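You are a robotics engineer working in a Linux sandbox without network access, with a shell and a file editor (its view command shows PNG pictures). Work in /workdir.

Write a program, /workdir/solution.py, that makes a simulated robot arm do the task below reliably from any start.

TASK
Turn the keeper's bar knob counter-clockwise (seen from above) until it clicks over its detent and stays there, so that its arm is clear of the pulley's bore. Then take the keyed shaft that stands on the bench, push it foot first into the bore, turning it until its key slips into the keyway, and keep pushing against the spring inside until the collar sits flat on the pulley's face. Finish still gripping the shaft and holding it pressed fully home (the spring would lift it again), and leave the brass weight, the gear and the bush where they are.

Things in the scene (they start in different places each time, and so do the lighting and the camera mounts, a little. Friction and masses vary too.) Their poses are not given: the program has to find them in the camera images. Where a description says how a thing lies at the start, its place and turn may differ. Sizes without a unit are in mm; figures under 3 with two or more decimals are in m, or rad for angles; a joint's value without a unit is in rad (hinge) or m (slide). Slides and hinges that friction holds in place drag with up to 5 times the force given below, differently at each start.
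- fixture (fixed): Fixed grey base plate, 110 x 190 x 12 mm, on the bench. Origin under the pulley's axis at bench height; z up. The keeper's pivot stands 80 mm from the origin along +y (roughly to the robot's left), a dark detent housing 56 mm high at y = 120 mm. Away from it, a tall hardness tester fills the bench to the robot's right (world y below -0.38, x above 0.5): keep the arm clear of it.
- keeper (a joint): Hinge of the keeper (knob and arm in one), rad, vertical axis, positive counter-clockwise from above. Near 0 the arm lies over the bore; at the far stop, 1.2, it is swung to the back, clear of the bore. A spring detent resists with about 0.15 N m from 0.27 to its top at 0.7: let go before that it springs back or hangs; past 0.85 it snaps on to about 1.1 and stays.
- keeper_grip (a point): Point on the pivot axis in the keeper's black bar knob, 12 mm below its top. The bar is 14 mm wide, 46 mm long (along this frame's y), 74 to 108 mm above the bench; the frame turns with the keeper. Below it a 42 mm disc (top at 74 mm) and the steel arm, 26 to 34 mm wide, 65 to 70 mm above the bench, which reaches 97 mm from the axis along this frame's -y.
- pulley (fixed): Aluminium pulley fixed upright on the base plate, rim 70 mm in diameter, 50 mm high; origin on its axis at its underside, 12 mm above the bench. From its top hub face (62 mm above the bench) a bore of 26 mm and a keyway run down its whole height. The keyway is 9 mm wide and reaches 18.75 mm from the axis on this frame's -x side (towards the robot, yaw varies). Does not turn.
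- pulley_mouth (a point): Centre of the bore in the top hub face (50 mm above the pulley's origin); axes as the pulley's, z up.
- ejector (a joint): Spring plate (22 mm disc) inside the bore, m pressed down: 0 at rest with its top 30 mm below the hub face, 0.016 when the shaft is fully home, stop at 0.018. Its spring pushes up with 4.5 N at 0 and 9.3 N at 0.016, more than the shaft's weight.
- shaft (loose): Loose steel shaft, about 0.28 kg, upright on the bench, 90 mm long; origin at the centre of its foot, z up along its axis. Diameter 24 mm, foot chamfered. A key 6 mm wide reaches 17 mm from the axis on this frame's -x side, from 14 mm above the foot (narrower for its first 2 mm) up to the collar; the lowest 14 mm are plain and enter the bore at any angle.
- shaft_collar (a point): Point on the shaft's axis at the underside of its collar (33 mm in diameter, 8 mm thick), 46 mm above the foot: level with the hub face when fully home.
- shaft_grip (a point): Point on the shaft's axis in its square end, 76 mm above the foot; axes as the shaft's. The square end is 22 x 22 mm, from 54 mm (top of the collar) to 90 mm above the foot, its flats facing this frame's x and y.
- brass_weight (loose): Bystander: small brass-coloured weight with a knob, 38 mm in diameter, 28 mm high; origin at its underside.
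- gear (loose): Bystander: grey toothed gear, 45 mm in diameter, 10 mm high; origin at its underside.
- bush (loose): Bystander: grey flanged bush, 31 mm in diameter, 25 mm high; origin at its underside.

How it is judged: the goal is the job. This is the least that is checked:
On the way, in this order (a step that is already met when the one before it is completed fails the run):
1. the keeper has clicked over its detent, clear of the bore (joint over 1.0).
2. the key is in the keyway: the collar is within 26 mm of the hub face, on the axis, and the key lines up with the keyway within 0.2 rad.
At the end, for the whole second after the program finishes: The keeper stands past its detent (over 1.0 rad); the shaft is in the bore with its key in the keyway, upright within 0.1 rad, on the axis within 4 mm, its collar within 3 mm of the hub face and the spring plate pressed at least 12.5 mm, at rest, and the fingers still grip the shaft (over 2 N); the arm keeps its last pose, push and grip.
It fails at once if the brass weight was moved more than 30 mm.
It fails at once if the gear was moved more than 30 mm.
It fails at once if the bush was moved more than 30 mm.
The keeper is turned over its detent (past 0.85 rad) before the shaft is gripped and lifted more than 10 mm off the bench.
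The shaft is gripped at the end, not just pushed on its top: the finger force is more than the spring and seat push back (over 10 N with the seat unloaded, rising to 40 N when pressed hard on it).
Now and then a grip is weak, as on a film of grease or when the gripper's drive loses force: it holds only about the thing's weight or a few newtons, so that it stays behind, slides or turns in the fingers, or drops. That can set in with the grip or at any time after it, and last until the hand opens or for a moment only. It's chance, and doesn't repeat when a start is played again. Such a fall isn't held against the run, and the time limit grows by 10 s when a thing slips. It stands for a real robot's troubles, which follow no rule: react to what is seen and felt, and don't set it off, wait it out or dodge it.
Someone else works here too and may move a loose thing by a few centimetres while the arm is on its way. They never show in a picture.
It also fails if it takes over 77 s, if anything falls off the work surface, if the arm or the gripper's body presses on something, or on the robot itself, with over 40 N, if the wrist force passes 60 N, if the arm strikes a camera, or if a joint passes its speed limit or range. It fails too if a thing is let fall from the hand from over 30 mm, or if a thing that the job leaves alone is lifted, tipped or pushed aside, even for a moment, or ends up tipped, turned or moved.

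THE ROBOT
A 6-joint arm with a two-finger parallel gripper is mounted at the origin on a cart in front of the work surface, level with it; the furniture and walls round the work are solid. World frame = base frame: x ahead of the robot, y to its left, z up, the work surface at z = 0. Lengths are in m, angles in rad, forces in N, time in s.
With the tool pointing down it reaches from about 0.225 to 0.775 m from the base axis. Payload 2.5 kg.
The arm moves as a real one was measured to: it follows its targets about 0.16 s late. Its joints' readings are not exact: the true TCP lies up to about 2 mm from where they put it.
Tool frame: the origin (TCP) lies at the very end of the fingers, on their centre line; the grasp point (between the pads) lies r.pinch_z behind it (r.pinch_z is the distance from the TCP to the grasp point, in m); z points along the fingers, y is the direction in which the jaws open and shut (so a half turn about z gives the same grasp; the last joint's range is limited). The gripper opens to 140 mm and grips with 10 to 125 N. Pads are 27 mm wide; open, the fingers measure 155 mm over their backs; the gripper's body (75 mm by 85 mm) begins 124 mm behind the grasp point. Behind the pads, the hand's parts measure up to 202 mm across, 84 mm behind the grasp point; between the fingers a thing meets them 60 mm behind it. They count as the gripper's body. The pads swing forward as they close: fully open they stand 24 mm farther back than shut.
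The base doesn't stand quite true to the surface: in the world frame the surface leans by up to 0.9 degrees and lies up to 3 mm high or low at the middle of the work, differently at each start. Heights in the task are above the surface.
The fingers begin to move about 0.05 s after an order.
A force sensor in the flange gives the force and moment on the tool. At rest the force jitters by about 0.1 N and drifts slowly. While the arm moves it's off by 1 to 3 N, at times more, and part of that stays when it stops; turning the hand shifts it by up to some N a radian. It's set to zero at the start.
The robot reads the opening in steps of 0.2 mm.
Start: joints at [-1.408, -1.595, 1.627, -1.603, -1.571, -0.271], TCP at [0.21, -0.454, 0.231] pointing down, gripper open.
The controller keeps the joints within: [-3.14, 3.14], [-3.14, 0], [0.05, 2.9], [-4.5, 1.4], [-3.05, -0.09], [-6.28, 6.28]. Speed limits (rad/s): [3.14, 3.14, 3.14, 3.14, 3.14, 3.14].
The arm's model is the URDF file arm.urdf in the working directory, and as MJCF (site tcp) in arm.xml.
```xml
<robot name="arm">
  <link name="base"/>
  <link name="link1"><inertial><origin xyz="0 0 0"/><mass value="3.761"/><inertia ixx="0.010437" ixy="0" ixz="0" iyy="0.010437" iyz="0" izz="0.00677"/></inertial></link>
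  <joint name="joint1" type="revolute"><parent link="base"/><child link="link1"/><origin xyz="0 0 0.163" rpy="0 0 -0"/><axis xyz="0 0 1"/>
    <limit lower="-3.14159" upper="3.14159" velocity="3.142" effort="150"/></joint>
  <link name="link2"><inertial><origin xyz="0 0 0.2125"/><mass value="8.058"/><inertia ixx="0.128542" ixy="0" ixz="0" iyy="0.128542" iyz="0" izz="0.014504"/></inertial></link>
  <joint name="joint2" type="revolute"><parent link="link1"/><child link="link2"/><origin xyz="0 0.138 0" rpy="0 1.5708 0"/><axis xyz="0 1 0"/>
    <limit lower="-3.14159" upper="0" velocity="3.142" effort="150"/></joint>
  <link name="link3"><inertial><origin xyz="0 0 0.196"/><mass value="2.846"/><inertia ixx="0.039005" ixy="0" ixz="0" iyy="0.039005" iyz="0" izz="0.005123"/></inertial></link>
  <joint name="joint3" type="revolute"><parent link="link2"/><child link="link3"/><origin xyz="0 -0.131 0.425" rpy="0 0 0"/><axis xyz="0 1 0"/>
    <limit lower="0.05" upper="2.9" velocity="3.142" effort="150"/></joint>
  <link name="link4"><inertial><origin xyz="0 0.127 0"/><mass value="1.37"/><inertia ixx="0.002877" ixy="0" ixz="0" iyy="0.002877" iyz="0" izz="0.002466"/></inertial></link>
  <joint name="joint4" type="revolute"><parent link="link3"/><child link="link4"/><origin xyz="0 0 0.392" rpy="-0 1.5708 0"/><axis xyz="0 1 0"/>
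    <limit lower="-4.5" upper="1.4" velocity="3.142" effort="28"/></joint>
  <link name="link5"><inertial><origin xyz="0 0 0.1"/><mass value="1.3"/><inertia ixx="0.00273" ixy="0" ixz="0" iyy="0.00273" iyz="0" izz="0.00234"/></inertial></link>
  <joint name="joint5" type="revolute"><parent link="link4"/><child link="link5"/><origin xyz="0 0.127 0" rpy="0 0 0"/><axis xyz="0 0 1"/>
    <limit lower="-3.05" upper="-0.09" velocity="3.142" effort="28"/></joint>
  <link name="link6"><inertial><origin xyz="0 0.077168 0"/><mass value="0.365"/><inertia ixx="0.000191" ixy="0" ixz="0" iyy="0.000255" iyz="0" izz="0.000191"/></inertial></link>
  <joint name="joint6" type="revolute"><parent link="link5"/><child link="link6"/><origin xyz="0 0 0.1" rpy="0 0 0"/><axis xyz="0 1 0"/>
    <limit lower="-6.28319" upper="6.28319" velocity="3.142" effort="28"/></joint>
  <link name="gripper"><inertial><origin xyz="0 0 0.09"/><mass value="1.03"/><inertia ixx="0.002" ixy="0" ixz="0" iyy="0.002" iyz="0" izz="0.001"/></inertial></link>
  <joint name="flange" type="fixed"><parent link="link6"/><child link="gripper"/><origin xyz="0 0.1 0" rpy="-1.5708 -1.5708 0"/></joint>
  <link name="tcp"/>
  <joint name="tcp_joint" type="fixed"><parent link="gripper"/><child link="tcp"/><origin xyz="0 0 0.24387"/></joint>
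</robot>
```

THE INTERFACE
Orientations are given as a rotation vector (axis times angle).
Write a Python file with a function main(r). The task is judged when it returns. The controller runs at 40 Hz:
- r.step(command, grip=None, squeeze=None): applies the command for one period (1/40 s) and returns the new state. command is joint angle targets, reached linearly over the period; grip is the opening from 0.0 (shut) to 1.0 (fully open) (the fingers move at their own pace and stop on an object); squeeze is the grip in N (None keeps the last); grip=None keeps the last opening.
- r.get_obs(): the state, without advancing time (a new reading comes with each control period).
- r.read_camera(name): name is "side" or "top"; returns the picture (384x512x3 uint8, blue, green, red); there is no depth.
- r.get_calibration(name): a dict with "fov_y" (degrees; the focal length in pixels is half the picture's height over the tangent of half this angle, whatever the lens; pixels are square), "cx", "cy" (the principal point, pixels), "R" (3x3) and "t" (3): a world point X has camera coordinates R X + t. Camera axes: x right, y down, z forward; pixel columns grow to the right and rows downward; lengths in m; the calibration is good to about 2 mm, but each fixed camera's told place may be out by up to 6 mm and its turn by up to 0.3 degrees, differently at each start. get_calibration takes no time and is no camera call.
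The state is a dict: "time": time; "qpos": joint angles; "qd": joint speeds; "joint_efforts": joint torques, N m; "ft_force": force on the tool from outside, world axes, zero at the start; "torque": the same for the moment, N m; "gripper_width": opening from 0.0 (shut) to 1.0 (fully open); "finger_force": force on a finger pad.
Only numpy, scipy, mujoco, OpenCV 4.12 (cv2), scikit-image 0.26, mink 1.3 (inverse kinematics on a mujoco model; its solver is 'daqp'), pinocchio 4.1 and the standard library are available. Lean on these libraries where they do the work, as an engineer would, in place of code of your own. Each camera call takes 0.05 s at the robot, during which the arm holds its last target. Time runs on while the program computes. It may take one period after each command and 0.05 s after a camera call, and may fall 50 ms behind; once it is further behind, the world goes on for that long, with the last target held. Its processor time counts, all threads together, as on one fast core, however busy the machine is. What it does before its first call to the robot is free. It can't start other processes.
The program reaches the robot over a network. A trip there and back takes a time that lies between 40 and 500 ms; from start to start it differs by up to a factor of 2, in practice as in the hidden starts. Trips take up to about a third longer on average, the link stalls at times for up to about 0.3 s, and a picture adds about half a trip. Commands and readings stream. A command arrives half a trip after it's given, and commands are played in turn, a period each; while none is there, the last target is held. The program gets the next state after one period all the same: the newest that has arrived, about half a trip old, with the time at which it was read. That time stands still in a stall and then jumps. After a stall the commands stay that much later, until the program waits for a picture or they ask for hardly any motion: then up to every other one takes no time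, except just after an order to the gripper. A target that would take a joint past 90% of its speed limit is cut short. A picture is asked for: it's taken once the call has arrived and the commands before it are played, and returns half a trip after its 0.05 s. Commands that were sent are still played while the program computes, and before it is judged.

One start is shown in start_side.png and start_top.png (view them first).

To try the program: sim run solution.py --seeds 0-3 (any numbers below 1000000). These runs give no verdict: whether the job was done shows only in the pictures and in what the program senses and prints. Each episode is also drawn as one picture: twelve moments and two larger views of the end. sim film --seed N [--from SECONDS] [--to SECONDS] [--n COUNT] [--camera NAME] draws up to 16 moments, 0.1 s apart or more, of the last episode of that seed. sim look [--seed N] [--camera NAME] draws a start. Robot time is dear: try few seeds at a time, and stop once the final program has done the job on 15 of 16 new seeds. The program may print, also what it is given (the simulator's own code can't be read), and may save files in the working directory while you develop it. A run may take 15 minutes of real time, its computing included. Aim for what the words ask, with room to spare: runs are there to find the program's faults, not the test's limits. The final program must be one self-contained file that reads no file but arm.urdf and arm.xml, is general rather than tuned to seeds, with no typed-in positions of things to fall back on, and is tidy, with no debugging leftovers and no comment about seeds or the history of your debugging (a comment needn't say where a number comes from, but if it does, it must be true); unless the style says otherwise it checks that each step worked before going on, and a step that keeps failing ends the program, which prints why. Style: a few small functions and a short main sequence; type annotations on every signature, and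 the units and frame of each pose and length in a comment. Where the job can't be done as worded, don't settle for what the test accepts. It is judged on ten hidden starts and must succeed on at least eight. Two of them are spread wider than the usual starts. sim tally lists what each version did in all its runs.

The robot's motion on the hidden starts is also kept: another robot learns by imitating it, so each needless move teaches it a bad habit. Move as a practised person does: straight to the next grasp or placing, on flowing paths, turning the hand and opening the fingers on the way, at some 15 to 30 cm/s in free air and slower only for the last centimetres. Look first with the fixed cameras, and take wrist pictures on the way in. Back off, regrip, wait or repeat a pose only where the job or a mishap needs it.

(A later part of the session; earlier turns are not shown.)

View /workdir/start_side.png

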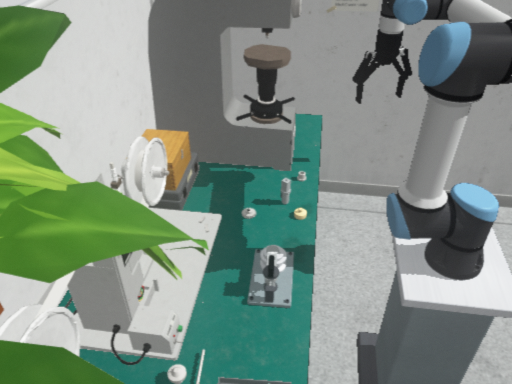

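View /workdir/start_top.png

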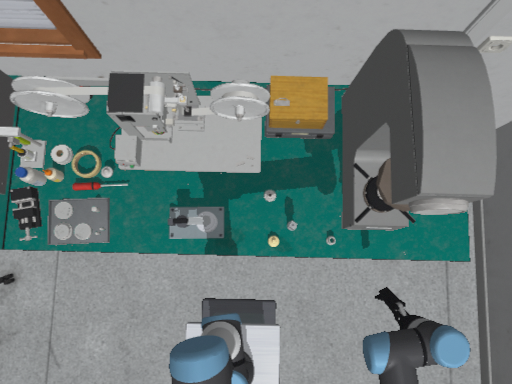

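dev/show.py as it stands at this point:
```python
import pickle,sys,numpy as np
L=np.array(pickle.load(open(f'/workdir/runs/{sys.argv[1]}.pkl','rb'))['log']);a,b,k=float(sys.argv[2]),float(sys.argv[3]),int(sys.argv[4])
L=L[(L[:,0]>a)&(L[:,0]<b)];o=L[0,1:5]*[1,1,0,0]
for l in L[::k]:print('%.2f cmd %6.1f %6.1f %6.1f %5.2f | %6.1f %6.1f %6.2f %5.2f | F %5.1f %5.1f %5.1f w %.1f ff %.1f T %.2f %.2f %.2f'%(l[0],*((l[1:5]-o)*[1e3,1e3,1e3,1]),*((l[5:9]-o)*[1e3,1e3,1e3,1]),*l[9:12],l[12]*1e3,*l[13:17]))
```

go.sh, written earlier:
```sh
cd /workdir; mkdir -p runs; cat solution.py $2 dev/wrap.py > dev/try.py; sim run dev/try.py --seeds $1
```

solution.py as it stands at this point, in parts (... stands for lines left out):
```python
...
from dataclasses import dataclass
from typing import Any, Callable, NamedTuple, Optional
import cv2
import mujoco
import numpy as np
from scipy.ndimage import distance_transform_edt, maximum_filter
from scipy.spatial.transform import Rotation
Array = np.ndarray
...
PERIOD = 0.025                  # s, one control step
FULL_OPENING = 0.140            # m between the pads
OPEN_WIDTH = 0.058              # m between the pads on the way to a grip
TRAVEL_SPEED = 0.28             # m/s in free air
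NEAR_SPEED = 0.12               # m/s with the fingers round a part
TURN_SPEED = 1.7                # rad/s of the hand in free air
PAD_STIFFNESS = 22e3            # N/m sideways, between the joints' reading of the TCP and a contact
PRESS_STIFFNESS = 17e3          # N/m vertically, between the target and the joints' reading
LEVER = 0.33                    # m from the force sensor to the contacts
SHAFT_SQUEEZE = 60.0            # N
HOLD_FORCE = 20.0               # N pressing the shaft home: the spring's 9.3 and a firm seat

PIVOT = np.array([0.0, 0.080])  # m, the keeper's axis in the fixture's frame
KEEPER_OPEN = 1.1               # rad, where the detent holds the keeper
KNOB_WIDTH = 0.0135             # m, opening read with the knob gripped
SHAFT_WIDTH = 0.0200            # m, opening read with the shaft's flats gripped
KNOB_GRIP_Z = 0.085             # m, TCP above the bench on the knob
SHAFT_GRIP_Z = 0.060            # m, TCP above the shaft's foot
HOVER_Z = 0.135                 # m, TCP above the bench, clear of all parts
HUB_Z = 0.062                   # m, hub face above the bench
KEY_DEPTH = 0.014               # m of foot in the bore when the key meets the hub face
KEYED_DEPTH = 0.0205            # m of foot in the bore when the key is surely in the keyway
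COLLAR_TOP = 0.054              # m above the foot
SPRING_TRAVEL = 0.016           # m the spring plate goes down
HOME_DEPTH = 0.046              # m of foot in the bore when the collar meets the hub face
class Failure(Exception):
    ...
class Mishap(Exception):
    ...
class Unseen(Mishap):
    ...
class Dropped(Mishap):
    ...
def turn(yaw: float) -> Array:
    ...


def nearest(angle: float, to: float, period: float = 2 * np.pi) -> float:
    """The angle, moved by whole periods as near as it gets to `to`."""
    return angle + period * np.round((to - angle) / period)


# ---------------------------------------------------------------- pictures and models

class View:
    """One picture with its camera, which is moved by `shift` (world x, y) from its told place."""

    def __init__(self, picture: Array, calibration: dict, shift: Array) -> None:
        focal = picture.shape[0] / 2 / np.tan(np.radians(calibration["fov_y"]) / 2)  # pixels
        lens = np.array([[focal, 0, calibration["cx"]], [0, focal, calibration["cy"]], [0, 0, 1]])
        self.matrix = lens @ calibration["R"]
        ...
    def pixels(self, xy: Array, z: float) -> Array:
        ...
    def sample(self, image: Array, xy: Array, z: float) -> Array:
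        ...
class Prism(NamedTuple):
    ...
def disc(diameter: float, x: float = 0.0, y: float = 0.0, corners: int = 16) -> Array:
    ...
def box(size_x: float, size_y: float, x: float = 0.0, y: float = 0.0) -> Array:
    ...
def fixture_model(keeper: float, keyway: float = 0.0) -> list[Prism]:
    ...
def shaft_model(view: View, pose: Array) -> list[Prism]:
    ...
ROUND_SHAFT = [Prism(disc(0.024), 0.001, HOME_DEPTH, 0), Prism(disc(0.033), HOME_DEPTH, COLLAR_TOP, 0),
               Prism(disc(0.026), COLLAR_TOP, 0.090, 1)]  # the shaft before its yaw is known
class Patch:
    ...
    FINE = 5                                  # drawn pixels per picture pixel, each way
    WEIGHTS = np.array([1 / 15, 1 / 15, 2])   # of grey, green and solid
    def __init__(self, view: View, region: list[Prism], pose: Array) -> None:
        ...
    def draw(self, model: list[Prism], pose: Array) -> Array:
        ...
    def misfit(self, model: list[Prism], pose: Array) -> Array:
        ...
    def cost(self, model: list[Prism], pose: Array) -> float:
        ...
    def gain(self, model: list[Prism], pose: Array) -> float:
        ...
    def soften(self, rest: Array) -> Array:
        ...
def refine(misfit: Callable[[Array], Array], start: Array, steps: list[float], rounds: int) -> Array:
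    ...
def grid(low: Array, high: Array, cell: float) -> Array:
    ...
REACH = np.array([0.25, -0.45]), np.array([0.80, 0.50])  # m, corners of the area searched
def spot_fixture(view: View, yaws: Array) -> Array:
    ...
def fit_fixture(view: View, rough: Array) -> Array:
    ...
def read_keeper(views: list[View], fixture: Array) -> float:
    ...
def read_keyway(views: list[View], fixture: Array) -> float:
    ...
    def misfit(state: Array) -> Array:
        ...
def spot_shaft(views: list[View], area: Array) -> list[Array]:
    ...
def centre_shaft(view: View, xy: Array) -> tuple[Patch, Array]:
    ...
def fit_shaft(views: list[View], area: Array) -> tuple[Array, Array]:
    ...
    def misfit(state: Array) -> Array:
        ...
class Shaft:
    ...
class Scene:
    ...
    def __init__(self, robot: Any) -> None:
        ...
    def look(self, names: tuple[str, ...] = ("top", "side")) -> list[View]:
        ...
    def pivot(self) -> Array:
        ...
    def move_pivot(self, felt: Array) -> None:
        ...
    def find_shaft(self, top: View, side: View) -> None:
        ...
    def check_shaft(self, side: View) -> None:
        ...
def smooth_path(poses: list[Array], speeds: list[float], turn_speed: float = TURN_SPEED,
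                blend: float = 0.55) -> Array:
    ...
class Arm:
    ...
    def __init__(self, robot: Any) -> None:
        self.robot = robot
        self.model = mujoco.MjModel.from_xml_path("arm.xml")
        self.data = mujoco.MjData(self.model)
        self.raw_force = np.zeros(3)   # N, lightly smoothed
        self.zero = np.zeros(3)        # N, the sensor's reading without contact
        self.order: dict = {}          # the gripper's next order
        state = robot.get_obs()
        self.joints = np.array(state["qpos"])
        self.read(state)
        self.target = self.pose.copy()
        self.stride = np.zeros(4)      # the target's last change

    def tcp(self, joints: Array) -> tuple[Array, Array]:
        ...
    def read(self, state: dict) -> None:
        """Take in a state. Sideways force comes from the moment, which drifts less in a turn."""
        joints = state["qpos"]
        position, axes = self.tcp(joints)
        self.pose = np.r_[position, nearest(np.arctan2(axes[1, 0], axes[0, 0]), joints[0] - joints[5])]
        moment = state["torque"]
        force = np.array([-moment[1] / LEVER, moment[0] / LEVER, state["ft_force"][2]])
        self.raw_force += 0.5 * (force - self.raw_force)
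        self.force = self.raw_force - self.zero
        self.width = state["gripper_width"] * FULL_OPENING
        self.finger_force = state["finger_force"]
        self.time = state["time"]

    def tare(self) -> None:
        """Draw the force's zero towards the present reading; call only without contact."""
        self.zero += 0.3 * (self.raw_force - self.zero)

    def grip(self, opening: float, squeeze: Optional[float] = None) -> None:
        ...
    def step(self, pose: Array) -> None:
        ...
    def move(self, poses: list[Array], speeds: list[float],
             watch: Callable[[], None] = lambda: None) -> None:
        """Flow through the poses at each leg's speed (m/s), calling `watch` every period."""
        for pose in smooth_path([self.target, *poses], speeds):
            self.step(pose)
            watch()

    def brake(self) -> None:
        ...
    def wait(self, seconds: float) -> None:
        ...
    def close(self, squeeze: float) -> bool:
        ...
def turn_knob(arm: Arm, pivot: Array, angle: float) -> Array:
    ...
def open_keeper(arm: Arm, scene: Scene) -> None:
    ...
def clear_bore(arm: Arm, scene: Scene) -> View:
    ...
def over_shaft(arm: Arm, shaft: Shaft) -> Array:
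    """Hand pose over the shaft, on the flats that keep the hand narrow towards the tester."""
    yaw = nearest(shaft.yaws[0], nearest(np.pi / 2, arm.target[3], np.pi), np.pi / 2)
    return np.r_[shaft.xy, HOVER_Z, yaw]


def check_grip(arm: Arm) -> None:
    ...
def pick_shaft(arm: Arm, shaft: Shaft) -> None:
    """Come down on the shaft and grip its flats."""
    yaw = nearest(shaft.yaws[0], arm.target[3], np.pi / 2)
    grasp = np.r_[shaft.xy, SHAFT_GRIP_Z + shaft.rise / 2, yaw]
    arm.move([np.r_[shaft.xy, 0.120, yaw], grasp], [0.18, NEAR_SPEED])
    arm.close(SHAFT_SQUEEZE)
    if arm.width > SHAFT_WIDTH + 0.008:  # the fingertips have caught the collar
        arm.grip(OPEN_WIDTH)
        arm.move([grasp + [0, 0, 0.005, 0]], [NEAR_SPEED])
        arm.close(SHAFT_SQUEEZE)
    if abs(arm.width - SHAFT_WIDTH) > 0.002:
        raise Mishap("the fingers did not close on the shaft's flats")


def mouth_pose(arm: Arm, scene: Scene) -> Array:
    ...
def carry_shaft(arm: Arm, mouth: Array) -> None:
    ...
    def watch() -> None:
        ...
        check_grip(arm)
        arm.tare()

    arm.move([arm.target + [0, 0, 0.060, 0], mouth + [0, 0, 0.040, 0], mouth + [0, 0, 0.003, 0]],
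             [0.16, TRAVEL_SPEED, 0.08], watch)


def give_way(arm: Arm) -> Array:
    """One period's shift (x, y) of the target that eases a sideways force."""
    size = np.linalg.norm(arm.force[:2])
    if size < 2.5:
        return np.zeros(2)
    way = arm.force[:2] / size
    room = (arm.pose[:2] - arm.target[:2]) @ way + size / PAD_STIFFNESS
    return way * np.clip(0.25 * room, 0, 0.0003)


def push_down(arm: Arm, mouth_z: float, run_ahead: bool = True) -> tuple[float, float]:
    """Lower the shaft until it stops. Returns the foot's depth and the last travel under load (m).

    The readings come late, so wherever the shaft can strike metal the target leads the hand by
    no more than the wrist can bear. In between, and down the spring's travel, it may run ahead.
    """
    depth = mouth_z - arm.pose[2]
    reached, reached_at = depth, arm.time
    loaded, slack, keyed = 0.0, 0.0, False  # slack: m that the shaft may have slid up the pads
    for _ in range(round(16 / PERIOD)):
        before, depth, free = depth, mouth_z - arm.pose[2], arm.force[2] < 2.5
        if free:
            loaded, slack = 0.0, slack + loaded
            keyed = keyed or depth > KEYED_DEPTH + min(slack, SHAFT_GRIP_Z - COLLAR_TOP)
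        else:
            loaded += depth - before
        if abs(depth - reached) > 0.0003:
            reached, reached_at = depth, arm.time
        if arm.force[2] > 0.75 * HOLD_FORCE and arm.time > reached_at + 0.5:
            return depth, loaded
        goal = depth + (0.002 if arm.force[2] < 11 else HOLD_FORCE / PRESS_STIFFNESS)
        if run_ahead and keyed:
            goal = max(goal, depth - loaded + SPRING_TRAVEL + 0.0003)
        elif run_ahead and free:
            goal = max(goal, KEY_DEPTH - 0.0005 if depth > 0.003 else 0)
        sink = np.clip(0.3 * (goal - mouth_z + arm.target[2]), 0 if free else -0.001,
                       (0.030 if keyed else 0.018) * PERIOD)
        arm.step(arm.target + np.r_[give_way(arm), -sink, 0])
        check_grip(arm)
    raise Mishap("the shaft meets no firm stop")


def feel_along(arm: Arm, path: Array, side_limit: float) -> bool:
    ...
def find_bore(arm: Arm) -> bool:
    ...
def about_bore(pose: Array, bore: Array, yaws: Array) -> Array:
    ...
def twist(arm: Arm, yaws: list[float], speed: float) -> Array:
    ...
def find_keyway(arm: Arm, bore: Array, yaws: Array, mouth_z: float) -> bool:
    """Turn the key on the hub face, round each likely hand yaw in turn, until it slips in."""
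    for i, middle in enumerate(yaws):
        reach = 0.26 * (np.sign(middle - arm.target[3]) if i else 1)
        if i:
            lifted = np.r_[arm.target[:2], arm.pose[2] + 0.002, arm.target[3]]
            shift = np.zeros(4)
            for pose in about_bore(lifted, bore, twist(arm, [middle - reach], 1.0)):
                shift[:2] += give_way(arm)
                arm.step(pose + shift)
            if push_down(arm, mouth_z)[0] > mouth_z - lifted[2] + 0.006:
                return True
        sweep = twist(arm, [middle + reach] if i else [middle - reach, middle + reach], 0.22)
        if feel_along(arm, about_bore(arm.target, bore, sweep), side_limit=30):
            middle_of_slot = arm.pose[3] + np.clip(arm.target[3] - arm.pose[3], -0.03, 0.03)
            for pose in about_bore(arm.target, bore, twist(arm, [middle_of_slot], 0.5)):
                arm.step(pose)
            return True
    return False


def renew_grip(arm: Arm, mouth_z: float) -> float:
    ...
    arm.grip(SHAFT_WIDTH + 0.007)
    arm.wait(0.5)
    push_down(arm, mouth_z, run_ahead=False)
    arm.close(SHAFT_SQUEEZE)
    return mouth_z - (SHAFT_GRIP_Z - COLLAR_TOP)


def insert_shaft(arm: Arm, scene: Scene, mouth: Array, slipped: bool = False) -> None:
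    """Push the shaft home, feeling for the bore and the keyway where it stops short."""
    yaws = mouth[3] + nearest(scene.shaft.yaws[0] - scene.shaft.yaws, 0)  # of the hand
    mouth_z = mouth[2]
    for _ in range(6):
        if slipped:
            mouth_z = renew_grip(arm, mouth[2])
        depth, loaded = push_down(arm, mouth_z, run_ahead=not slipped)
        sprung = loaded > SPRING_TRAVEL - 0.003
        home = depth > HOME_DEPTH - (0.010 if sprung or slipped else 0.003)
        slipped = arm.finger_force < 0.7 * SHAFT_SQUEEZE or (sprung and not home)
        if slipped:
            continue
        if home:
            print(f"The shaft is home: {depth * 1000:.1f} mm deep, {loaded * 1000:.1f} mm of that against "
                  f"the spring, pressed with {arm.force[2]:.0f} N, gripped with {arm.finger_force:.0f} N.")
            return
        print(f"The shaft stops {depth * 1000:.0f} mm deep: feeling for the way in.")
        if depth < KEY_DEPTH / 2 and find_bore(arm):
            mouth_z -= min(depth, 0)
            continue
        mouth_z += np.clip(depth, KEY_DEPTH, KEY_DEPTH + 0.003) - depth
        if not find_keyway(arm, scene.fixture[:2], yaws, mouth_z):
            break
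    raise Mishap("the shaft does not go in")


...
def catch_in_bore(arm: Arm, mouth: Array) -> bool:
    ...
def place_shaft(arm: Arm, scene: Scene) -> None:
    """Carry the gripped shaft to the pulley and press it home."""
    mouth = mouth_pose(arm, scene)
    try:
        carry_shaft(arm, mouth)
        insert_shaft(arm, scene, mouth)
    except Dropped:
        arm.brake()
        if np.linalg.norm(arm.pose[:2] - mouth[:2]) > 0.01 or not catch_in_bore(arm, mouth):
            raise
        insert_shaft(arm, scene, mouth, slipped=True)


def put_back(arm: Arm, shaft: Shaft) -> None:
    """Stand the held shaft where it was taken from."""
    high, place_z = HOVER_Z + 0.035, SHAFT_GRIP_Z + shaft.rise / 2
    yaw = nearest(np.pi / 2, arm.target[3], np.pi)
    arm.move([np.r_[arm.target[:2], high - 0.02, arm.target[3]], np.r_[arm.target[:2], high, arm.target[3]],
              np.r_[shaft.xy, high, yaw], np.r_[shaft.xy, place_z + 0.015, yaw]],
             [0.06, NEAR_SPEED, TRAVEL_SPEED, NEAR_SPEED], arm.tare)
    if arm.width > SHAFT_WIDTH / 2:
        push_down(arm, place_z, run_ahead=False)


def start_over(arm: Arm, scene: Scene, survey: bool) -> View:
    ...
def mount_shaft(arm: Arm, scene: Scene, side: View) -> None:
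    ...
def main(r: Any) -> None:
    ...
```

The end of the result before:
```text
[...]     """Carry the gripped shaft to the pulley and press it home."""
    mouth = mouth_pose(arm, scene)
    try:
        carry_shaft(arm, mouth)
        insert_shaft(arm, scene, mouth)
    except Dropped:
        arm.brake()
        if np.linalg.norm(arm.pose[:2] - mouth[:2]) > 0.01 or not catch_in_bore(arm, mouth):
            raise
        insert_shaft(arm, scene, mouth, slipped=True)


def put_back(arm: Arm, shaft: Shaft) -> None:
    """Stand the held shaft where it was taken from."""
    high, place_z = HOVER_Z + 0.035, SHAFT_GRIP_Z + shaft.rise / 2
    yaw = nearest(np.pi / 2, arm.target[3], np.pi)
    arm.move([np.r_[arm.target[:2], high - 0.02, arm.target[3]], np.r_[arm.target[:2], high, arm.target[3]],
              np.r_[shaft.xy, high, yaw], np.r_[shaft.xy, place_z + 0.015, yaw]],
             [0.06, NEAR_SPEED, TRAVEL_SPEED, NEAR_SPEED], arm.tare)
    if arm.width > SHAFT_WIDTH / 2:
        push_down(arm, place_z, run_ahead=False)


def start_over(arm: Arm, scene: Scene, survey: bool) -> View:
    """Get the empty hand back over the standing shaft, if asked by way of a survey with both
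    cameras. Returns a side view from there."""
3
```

```bash
cd /workdir; python - <<'E'
s=open('solution.py').read()
def rep(a,b):
    global s
    assert s.count(a)==1,a
    s=s.replace(a,b)
rep('''

# ---------------------------------------------------------------- pictures and models''','''

def unwound(yaw: float, period: float = 2 * np.pi) -> float:
    """The hand's yaw, turned back by a period if it would bring the last joint near its limit."""
    return yaw - period * np.sign(yaw) * (np.abs(yaw) > 5.3)


# ---------------------------------------------------------------- pictures and models''')
rep('''             watch: Callable[[], None] = lambda: None) -> None:
        """Flow through the poses at each leg's speed (m/s), calling `watch` every period."""
        for pose in smooth_path([self.target, *poses], speeds):
            self.step(pose)
            watch()
''','''             watch: Optional[Callable[[], Optional[bool]]] = None) -> None:
        """Flow through the poses at each leg's speed (m/s). `watch` is called every period and
        stops the move by returning True."""
        for pose in smooth_path([self.target, *poses], speeds):
            self.step(pose)
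            if watch and watch():
                self.brake()
                return
''')
rep("    return np.r_[shaft.xy, HOVER_Z, yaw]","    return np.r_[shaft.xy, HOVER_Z, unwound(yaw, np.pi)]")
a=s.index("    grasp = np.r_[shaft.xy");b=s.index("def give_way")
s=s[:a]+'''    arm.move([np.r_[shaft.xy, 0.120, yaw], np.r_[shaft.xy, SHAFT_GRIP_Z + shaft.rise / 2, yaw]],
             [0.18, NEAR_SPEED])
    for _ in range(3):
        if not arm.close(SHAFT_SQUEEZE):
            break
        if abs(arm.width - SHAFT_WIDTH) < 0.002 and arm.finger_force > FIRM_GRIP:
            return
        on_collar = arm.width > SHAFT_WIDTH + 0.008
        print("The grip is not firm on the flats: gripping again.")
        arm.grip(OPEN_WIDTH)
        arm.move([arm.target + [0, 0, 0.004 * on_collar, 0]], [NEAR_SPEED])
    raise Mishap("the fingers did not close on the shaft's flats")


def mouth_pose(arm: Arm, scene: Scene) -> Array:
    """For the shaft just gripped: the hand pose with its foot at the bore's mouth, key to keyway."""
    return np.r_[scene.fixture[:2], arm.target[2] - scene.shaft.rise + HUB_Z + 0.001,
                 unwound(arm.target[3] + nearest(scene.keyway - scene.shaft.yaws[0], 0))]


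def carry_shaft(arm: Arm, mouth: Array) -> bool:
    """Lift the shaft and bring its foot to just over the bore; says if the grip stayed firm.

    If it didn't, the shaft may hang lower, and the hand stops that much higher.
    """
    firm = True
    wary = mouth + [0, 0, 0.025, 0]

    def watch() -> bool:
        """Mind the grip, and keep the force's zero fresh."""
        nonlocal firm
        check_grip(arm)
        arm.tare()
        firm = firm and arm.finger_force > FIRM_GRIP
        return not firm and np.linalg.norm(arm.target[:2] - wary[:2]) < 0.002

    arm.move([arm.target + [0, 0, 0.060, 0], mouth + [0, 0, 0.040, 0], mouth + [0, 0, 0.003, 0]],
             [0.16, TRAVEL_SPEED, 0.08], watch)
    if not firm:
        print("The grip went weak on the way: going in slowly.")
        arm.move([np.r_[wary[:2], min(wary[2], arm.target[2]), wary[3]]], [0.05], arm.tare)
    return firm


'''+s[b:]
rep("HOLD_FORCE = 20.0 ","FIRM_GRIP = 42.0                # N on a pad; less means the grip has gone weak\nHOLD_FORCE = 20.0 ")
rep("round(16 / PERIOD)","round(22 / PERIOD)")
rep('''mouth: Array, slipped: bool = False) -> None:
    """Push the shaft home, feeling for the bore and the keyway where it stops short."""
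    yaws = mouth[3] + nearest(scene.shaft.yaws[0] - scene.shaft.yaws, 0)  # of the hand
''','''mouth: Array, firm: bool, slipped: bool = False) -> None:
    """Push the shaft home, feeling for the bore and the keyway where it stops short.

    firm: the shaft sits in the fingers as it was gripped. slipped: it needs a new grip first.
    """
    yaws = unwound(mouth[3] + nearest(scene.shaft.yaws[0] - scene.shaft.yaws, 0))  # of the hand
''')
rep("run_ahead=not slipped)","run_ahead=firm and not slipped)")
rep("        slipped = arm.finger_force < 0.7 * SHAFT_SQUEEZE or (sprung and not home)\n",
"        slipped = (arm.finger_force < FIRM_GRIP or (sprung and not home)\n                   or (home and loaded > SPRING_TRAVEL + 0.004))\n")
rep('''        carry_shaft(arm, mouth)
        insert_shaft(arm, scene, mouth)
''','''        insert_shaft(arm, scene, mouth, firm=carry_shaft(arm, mouth))
''')
rep("mouth, slipped=True)","mouth, firm=False, slipped=True)")
rep('''    yaw = nearest(np.pi / 2, arm.target[3], np.pi)
    arm.move([np.r_[arm.target[:2], high - 0.02, arm.target[3]], np.r_[arm.target[:2], high, arm.target[3]],
              np.r_[shaft.xy, high, yaw], np.r_[shaft.xy, place_z + 0.015, yaw]],
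             [0.06, NEAR_SPEED, TRAVEL_SPEED, NEAR_SPEED], arm.tare)
''','''    yaw = nearest(np.pi / 2, arm.target[3], np.pi)
    arm.move([np.r_[arm.target[:2], high, arm.target[3]], np.r_[shaft.xy, high, yaw],
              np.r_[shaft.xy, place_z + 0.025, yaw]], [0.06, TRAVEL_SPEED, NEAR_SPEED], arm.tare)
''')
rep('''            print(f"The shaft is home: {depth * 1000:.1f} mm deep, {loaded * 1000:.1f} mm of that against "
                  f"the spring, pressed with {arm.force[2]:.0f} N, gripped with {arm.finger_force:.0f} N.")''','''            print(f"The shaft is home: {depth * 1000:.1f} mm deep, the last {loaded * 1000:.1f} mm under "
                  f"load, pressed with {arm.force[2]:.0f} N, gripped with {arm.finger_force:.0f} N.")''')
open('solution.py','w').write(s)
E
cat > dev/f4.py <<'E'

# fault: the fingers go slack for a while at lift-off, so the shaft ends up low in the pads
_cs=carry_shaft
def carry_shaft(arm,m):
    st=arm.step;k=[0]
    def step(p):
        k[0]+=1
        if k[0]==1:arm.grip(.0225)
        if k[0]==16:arm.grip(0)
        st(p)
    arm.step=step
    try:return _cs(arm,m)
    finally:del arm.step
E
bash dev/go.sh 21-21 dev/f4.py; awk 'length>108' solution.py
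```

```text
seed 21: ran (42.59 s, 1.26 s of it while the program computed)
  peaks (forces smoothed over 0.04 s; joint_speed as a share of its limit): {'wrist_N': 26.59, 'joint_speed': 0.65}
  printed:
    The grip went weak on the way: going in slowly.
    The shaft stops 7 mm deep: feeling for the way in.
    The grip has slipped: gripping again.
    The shaft is home: 45.7 mm deep, the last -0.1 mm under load, pressed with 20 N, gripped with 76 N.
    /workdir/runs/15137880.pkl
seed 21 drawn, picture: /workdir/pics/film_68_21.png
1 run
```

```bash
cd /workdir; python dev/show.py 15137880 11.5 43 20
```

```text
11.53 cmd    0.0    0.0  119.5 -0.97 |   -1.5  -12.2  80.05 -0.87 | F  -0.0  -0.1  -1.5 w 18.9 ff 62.2 T -0.08 0.01 -0.01
12.03 cmd   10.5  104.2  155.6 -1.74 |    4.4   42.2 136.61 -1.28 | F  -0.0   0.2   0.4 w 18.9 ff 62.3 T -0.05 0.03 -0.02
12.53 cmd   12.5  124.2  148.8 -1.89 |   12.1  121.4 150.97 -1.86 | F  -0.0  -0.0  -0.3 w 18.9 ff 62.3 T 0.12 0.01 -0.07
13.03 cmd   12.4  122.8  146.4 -1.88 |   12.2  123.1 147.56 -1.88 | F  -0.0  -0.0  -0.1 w 18.9 ff 62.3 T 0.02 0.00 -0.04
13.53 cmd   12.4  122.8  142.9 -1.88 |   12.2  122.9 144.39 -1.88 | F  -0.1  -0.0  -0.4 w 18.9 ff 62.3 T 0.01 0.03 -0.04
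14.03 cmd   12.4  122.8  139.4 -1.88 |   12.2  122.8 140.80 -1.88 | F  -0.1   0.0   0.1 w 18.9 ff 62.3 T 0.02 0.02 -0.05
14.53 cmd   12.4  122.8  135.8 -1.88 |   12.2  122.8 137.23 -1.88 | F  -0.0  -0.0  -0.1 w 18.9 ff 62.3 T 0.00 0.01 -0.05
15.03 cmd   12.4  122.8  132.3 -1.88 |   12.2  122.9 133.68 -1.88 | F  -0.0  -0.0   0.0 w 18.9 ff 62.3 T 0.01 0.01 -0.03
15.53 cmd   12.4  122.8  128.7 -1.88 |   12.2  122.9 130.10 -1.88 | F  -0.0  -0.0  -0.0 w 18.9 ff 62.3 T 0.00 0.01 -0.04
16.02 cmd   12.4  122.8  125.2 -1.88 |   12.2  122.6 126.61 -1.88 | F  -0.5  -1.8   0.2 w 18.9 ff 62.4 T -0.58 0.17 -0.04
16.53 cmd   12.4  122.8  121.7 -1.88 |   12.2  122.6 123.07 -1.88 | F  -0.5  -2.0   0.2 w 18.9 ff 62.4 T -0.65 0.17 -0.03
17.02 cmd   12.4  122.8  118.2 -1.88 |   12.2  122.6 119.65 -1.88 | F  -0.6  -2.1   0.6 w 18.9 ff 62.4 T -0.68 0.20 -0.02
17.52 cmd   12.2  122.6  115.2 -1.88 |   12.3  122.5 116.64 -1.88 | F  -0.6  -1.6   4.2 w 18.9 ff 62.7 T -0.48 0.14 -0.17
18.03 cmd   12.2  122.6  114.7 -1.88 |   12.6  122.4 115.91 -1.88 | F  -5.0   0.4  18.6 w 18.9 ff 64.1 T 0.15 1.64 -0.24
18.52 cmd   10.6  123.2  115.3 -1.88 |   12.6  122.7 115.97 -1.88 | F  -4.0  -1.1  15.8 w 18.9 ff 63.7 T -0.51 1.14 -0.22
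19.02 cmd   12.5  119.8  115.5 -1.88 |   11.7  121.4 116.21 -1.88 | F   4.5   5.3   9.0 w 18.9 ff 63.2 T 1.95 -1.30 -0.31
19.52 cmd   15.9  122.4  115.3 -1.88 |   13.9  121.3 115.81 -1.88 | F -14.8   7.2  19.1 w 18.9 ff 64.1 T 2.26 5.14 -0.23
20.03 cmd   15.2  123.6  115.5 -1.88 |   14.6  123.3 115.62 -1.88 | F -19.6  -5.2  20.4 w 18.9 ff 64.3 T -1.75 6.41 -0.20
20.52 cmd   14.5  122.3  115.4 -1.88 |   13.7  122.3 115.95 -1.88 | F  -9.7  -0.2   7.5 w 18.9 ff 63.1 T -0.01 3.16 -0.23
21.03 cmd   14.4  122.0  115.1 -1.99 |   13.8  121.9 115.61 -1.94 | F -12.0  -0.4  15.0 w 18.9 ff 63.7 T -0.16 3.96 -0.02
21.52 cmd   14.4  121.9  114.7 -2.06 |   13.3  122.0 114.24 -2.04 | F  -7.8  -0.3   1.0 w 18.9 ff 62.3 T -0.08 2.57 -0.05
22.02 cmd   12.9  121.8  111.8 -2.04 |   13.0  121.9 113.19 -2.04 | F  -6.0   0.1   2.4 w 18.9 ff 62.6 T 0.08 1.85 -0.14
22.53 cmd   12.4  121.9  108.4 -2.04 |   12.3  122.0 109.89 -2.04 | F  -1.8   1.0   3.7 w 18.9 ff 62.7 T 0.36 0.57 -0.21
23.03 cmd   12.4  121.9  105.4 -2.04 |   12.3  122.0 106.90 -2.04 | F  -1.9   1.4   5.2 w 18.9 ff 62.8 T 0.50 0.63 -0.25
23.53 cmd   12.2  122.1  102.5 -2.04 |   12.2  122.2 104.00 -2.04 | F  -1.6   1.5   6.4 w 18.9 ff 62.9 T 0.52 0.51 -0.29
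24.02 cmd   12.0  122.2  100.6 -2.04 |   12.3  122.2 101.61 -2.04 | F  -3.1   2.3  11.4 w 18.9 ff 63.3 T 0.76 1.02 -0.30
24.52 cmd   12.0  122.2   99.6 -2.04 |   12.2  122.3 100.61 -2.04 | F  -2.8   2.0  11.7 w 18.9 ff 63.4 T 0.67 0.94 -0.31
25.02 cmd   12.0  122.2   98.7 -2.04 |   12.2  122.3  99.73 -2.04 | F  -2.9   2.1  12.4 w 18.9 ff 63.4 T 0.70 0.98 -0.31
25.52 cmd   11.9  122.2   97.9 -2.04 |   12.2  122.3  98.91 -2.04 | F  -3.0   2.2  12.8 w 18.9 ff 63.5 T 0.75 1.01 -0.33
26.03 cmd   11.9  122.2   97.1 -2.04 |   12.2  122.3  98.11 -2.04 | F  -3.2   2.2  13.1 w 18.9 ff 63.5 T 0.76 1.06 -0.34
26.52 cmd   11.9  122.2   96.3 -2.04 |   12.2  122.3  97.38 -2.04 | F  -3.3   2.4  13.3 w 18.9 ff 63.6 T 0.80 1.08 -0.36
27.03 cmd   11.9  122.3   95.6 -2.04 |   12.2  122.4  96.65 -2.04 | F  -3.4   2.4  13.5 w 18.9 ff 63.6 T 0.81 1.13 -0.35
27.53 cmd   11.9  122.3   94.9 -2.04 |   12.2  122.4  95.96 -2.04 | F  -3.5   2.5  14.2 w 18.9 ff 63.6 T 0.83 1.16 -0.35
28.03 cmd   11.9  122.3   94.2 -2.04 |   12.2  122.4  95.32 -2.04 | F  -3.6   2.5  14.3 w 18.9 ff 63.7 T 0.84 1.19 -0.35
28.53 cmd   11.9  122.3   93.6 -2.04 |   12.2  122.4  94.70 -2.04 | F  -3.7   2.6  14.6 w 18.9 ff 63.7 T 0.88 1.25 -0.36
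29.03 cmd   11.9  122.3   93.0 -2.04 |   12.2  122.4  94.11 -2.04 | F  -3.8   2.6  15.0 w 18.9 ff 63.7 T 0.89 1.26 -0.39
29.53 cmd   11.9  122.3   92.5 -2.04 |   12.2  122.4  93.55 -2.04 | F  -3.9   2.7  15.3 w 18.9 ff 63.8 T 0.93 1.29 -0.38
30.03 cmd   11.9  122.3   91.9 -2.04 |   12.2  122.4  93.00 -2.04 | F  -4.0   2.8  15.5 w 18.9 ff 63.8 T 0.93 1.32 -0.38
30.52 cmd   11.9  122.3   91.4 -2.04 |   12.2  122.4  92.50 -2.04 | F  -4.1   2.8  15.9 w 18.9 ff 63.8 T 0.95 1.34 -0.39
31.03 cmd   11.9  122.3   90.9 -2.04 |   12.2  122.4  92.00 -2.04 | F  -4.2   2.8  15.9 w 18.9 ff 63.9 T 0.95 1.40 -0.40
31.52 cmd   11.9  122.3   90.5 -2.04 |   12.3  122.4  91.57 -2.04 | F  -4.4   2.9  16.6 w 18.9 ff 63.9 T 0.97 1.44 -0.38
32.03 cmd   11.9  122.3   90.0 -2.04 |   12.2  122.4  91.09 -2.04 | F  -4.3   2.9  16.4 w 18.9 ff 63.9 T 0.98 1.41 -0.39
32.52 cmd   11.9  122.3   89.6 -2.04 |   12.2  122.4  90.67 -2.04 | F  -4.3   3.0  17.1 w 18.9 ff 63.9 T 0.99 1.44 -0.38
33.03 cmd   11.9  122.3   89.2 -2.04 |   12.3  122.4  90.27 -2.04 | F  -4.6   3.1  18.1 w 18.9 ff 63.9 T 1.04 1.49 -0.38
33.52 cmd   11.9  122.3   88.8 -2.04 |   12.3  122.4  89.91 -2.04 | F  -4.6   3.0  17.8 w 18.9 ff 64.0 T 1.02 1.50 -0.39
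34.03 cmd   11.9  122.3   88.5 -2.04 |   12.3  122.4  89.57 -2.04 | F  -4.7   3.1  18.2 w 18.9 ff 64.0 T 1.04 1.55 -0.37
34.53 cmd   11.9  122.3   88.1 -2.04 |   12.3  122.4  89.25 -2.04 | F  -4.8   3.1  17.8 w 18.9 ff 64.0 T 1.06 1.60 -0.38
35.02 cmd   11.9  122.3   87.8 -2.04 |   12.3  122.4  88.91 -2.04 | F  -4.8   3.2  18.2 w 18.9 ff 64.0 T 1.07 1.59 -0.40
35.53 cmd   11.9  122.3   87.5 -2.04 |   12.3  122.4  88.61 -2.04 | F  -4.9   3.2  18.4 w 18.9 ff 64.0 T 1.08 1.66 -0.39
36.03 cmd   11.9  122.3   87.2 -2.04 |   12.3  122.4  88.32 -2.04 | F  -4.9   3.2  18.6 w 18.9 ff 64.0 T 1.08 1.61 -0.39
36.53 cmd   11.9  122.3   87.2 -2.04 |   11.9  122.3  87.19 -2.04 | F   0.1   0.0   3.2 w 27.0 ff 0.0 T 0.03 -0.01 -0.05
37.03 cmd   11.9  122.3   83.6 -2.04 |   11.9  122.3  85.13 -2.04 | F  -0.4   0.3   5.0 w 27.0 ff 0.9 T 0.10 0.16 -0.06
37.53 cmd   11.9  122.3   80.8 -2.04 |   11.9  122.3  82.30 -2.04 | F  -0.9   0.3   6.0 w 27.0 ff 1.4 T 0.12 0.32 -0.06
38.02 cmd   11.9  122.3   78.0 -2.04 |   11.9  122.3  79.61 -2.04 | F  -1.4   0.4   7.0 w 27.0 ff 1.8 T 0.16 0.47 -0.05
38.53 cmd   11.9  122.3   75.3 -2.04 |   11.9  122.3  76.88 -2.04 | F  -2.1   0.5   7.3 w 27.0 ff 2.3 T 0.19 0.69 -0.05
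39.03 cmd   11.8  122.3   72.7 -2.04 |   11.9  122.3  74.25 -2.04 | F  -2.5   0.6   8.3 w 27.0 ff 2.7 T 0.22 0.84 -0.06
39.53 cmd   11.7  122.3   70.2 -2.04 |   11.8  122.3  71.75 -2.04 | F  -2.6   0.6   8.7 w 27.0 ff 3.1 T 0.22 0.87 -0.03
40.02 cmd   11.6  122.3   69.3 -2.04 |   12.0  122.2  70.46 -2.04 | F  -8.7   2.1  23.5 w 27.0 ff 10.2 T 0.69 2.88 -0.02
40.53 cmd   11.6  122.4   69.3 -2.04 |   11.9  122.2  70.46 -2.04 | F  -7.9   1.8  22.7 w 27.0 ff 9.8 T 0.62 2.60 -0.05
41.02 cmd   11.6  122.4   69.8 -2.04 |   12.3  122.1  71.00 -2.04 | F  -4.4   1.1  21.6 w 20.2 ff 76.7 T 0.36 1.38 -0.07
```

```bash
cd /workdir; python - <<'E'
s=open('solution.py').read()
def rep(a,b):
    global s
    assert s.count(a)==1,a
    s=s.replace(a,b)
rep('''        self.raw_force = np.zeros(3)   # N, lightly smoothed
        self.zero = np.zeros(3)        # N, the sensor's reading without contact
''','''        self.load = np.zeros(4)        # force (N) and moment about z (N m), lightly smoothed
        self.zero = np.zeros(4)        # the load as read without contact
''')
rep('''        force = np.array([-moment[1] / LEVER, moment[0] / LEVER, state["ft_force"][2]])
        self.raw_force += 0.5 * (force - self.raw_force)
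        self.force = self.raw_force - self.zero
''','''        load = np.array([-moment[1] / LEVER, moment[0] / LEVER, state["ft_force"][2], moment[2]])
        self.load += 0.5 * (load - self.load)
        self.force, self.torsion = self.load[:3] - self.zero[:3], self.load[3] - self.zero[3]
''')
rep('''        """Draw the force's zero towards the present reading; call only without contact."""
        self.zero += 0.3 * (self.raw_force - self.zero)
''','''        """Draw the load's zero towards the present reading; call only without contact."""
        self.zero += 0.3 * (self.load - self.zero)

    def tare_torsion(self) -> None:
        """Take the present moment about z as zero; call only while the hand is free to turn."""
        self.zero[3] = self.load[3]
''')
rep('''def push_down(''','''def give_turn(arm: Arm) -> float:
    """One period's turn (rad) of the target that eases the key off the keyway's side."""
    excess = arm.torsion - np.clip(arm.torsion, -0.06, 0.06)  # N m
    return np.clip(1.2 * excess, -0.15, 0.15) * PERIOD


def push_down(''')
rep("np.r_[give_way(arm), -sink, 0]","np.r_[give_way(arm), -sink, give_turn(arm)]")
rep('''                arm.step(pose + shift)
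''','''                arm.step(pose + shift)
            arm.tare_torsion()
''')
open('solution.py','w').write(s)
E
bash dev/go.sh 21-21;  bash dev/go.sh 15-15
```

```text
seed 21: ran (21.32 s, 1.22 s of it while the program computed)
  peaks (forces smoothed over 0.04 s; joint_speed as a share of its limit): {'wrist_N': 22.33, 'joint_speed': 0.65}
  printed:
    The shaft stops 18 mm deep: feeling for the way in.
    The shaft is home: 45.9 mm deep, the last 16.5 mm under load, pressed with 22 N, gripped with 61 N.
    /workdir/runs/15198719.pkl
seed 21 drawn, picture: /workdir/pics/film_69_21.png
1 run
seed 15: ran (20.17 s, 1.12 s of it while the program computed)
  peaks (forces smoothed over 0.04 s; joint_speed as a share of its limit): {'wrist_N': 23.32, 'joint_speed': 0.32}
  printed:
    The shaft is home: 46.2 mm deep, the last 16.5 mm under load, pressed with 23 N, gripped with 63 N.
    /workdir/runs/15219730.pkl
seed 15 drawn, picture: /workdir/pics/film_70_15.png
1 run
```

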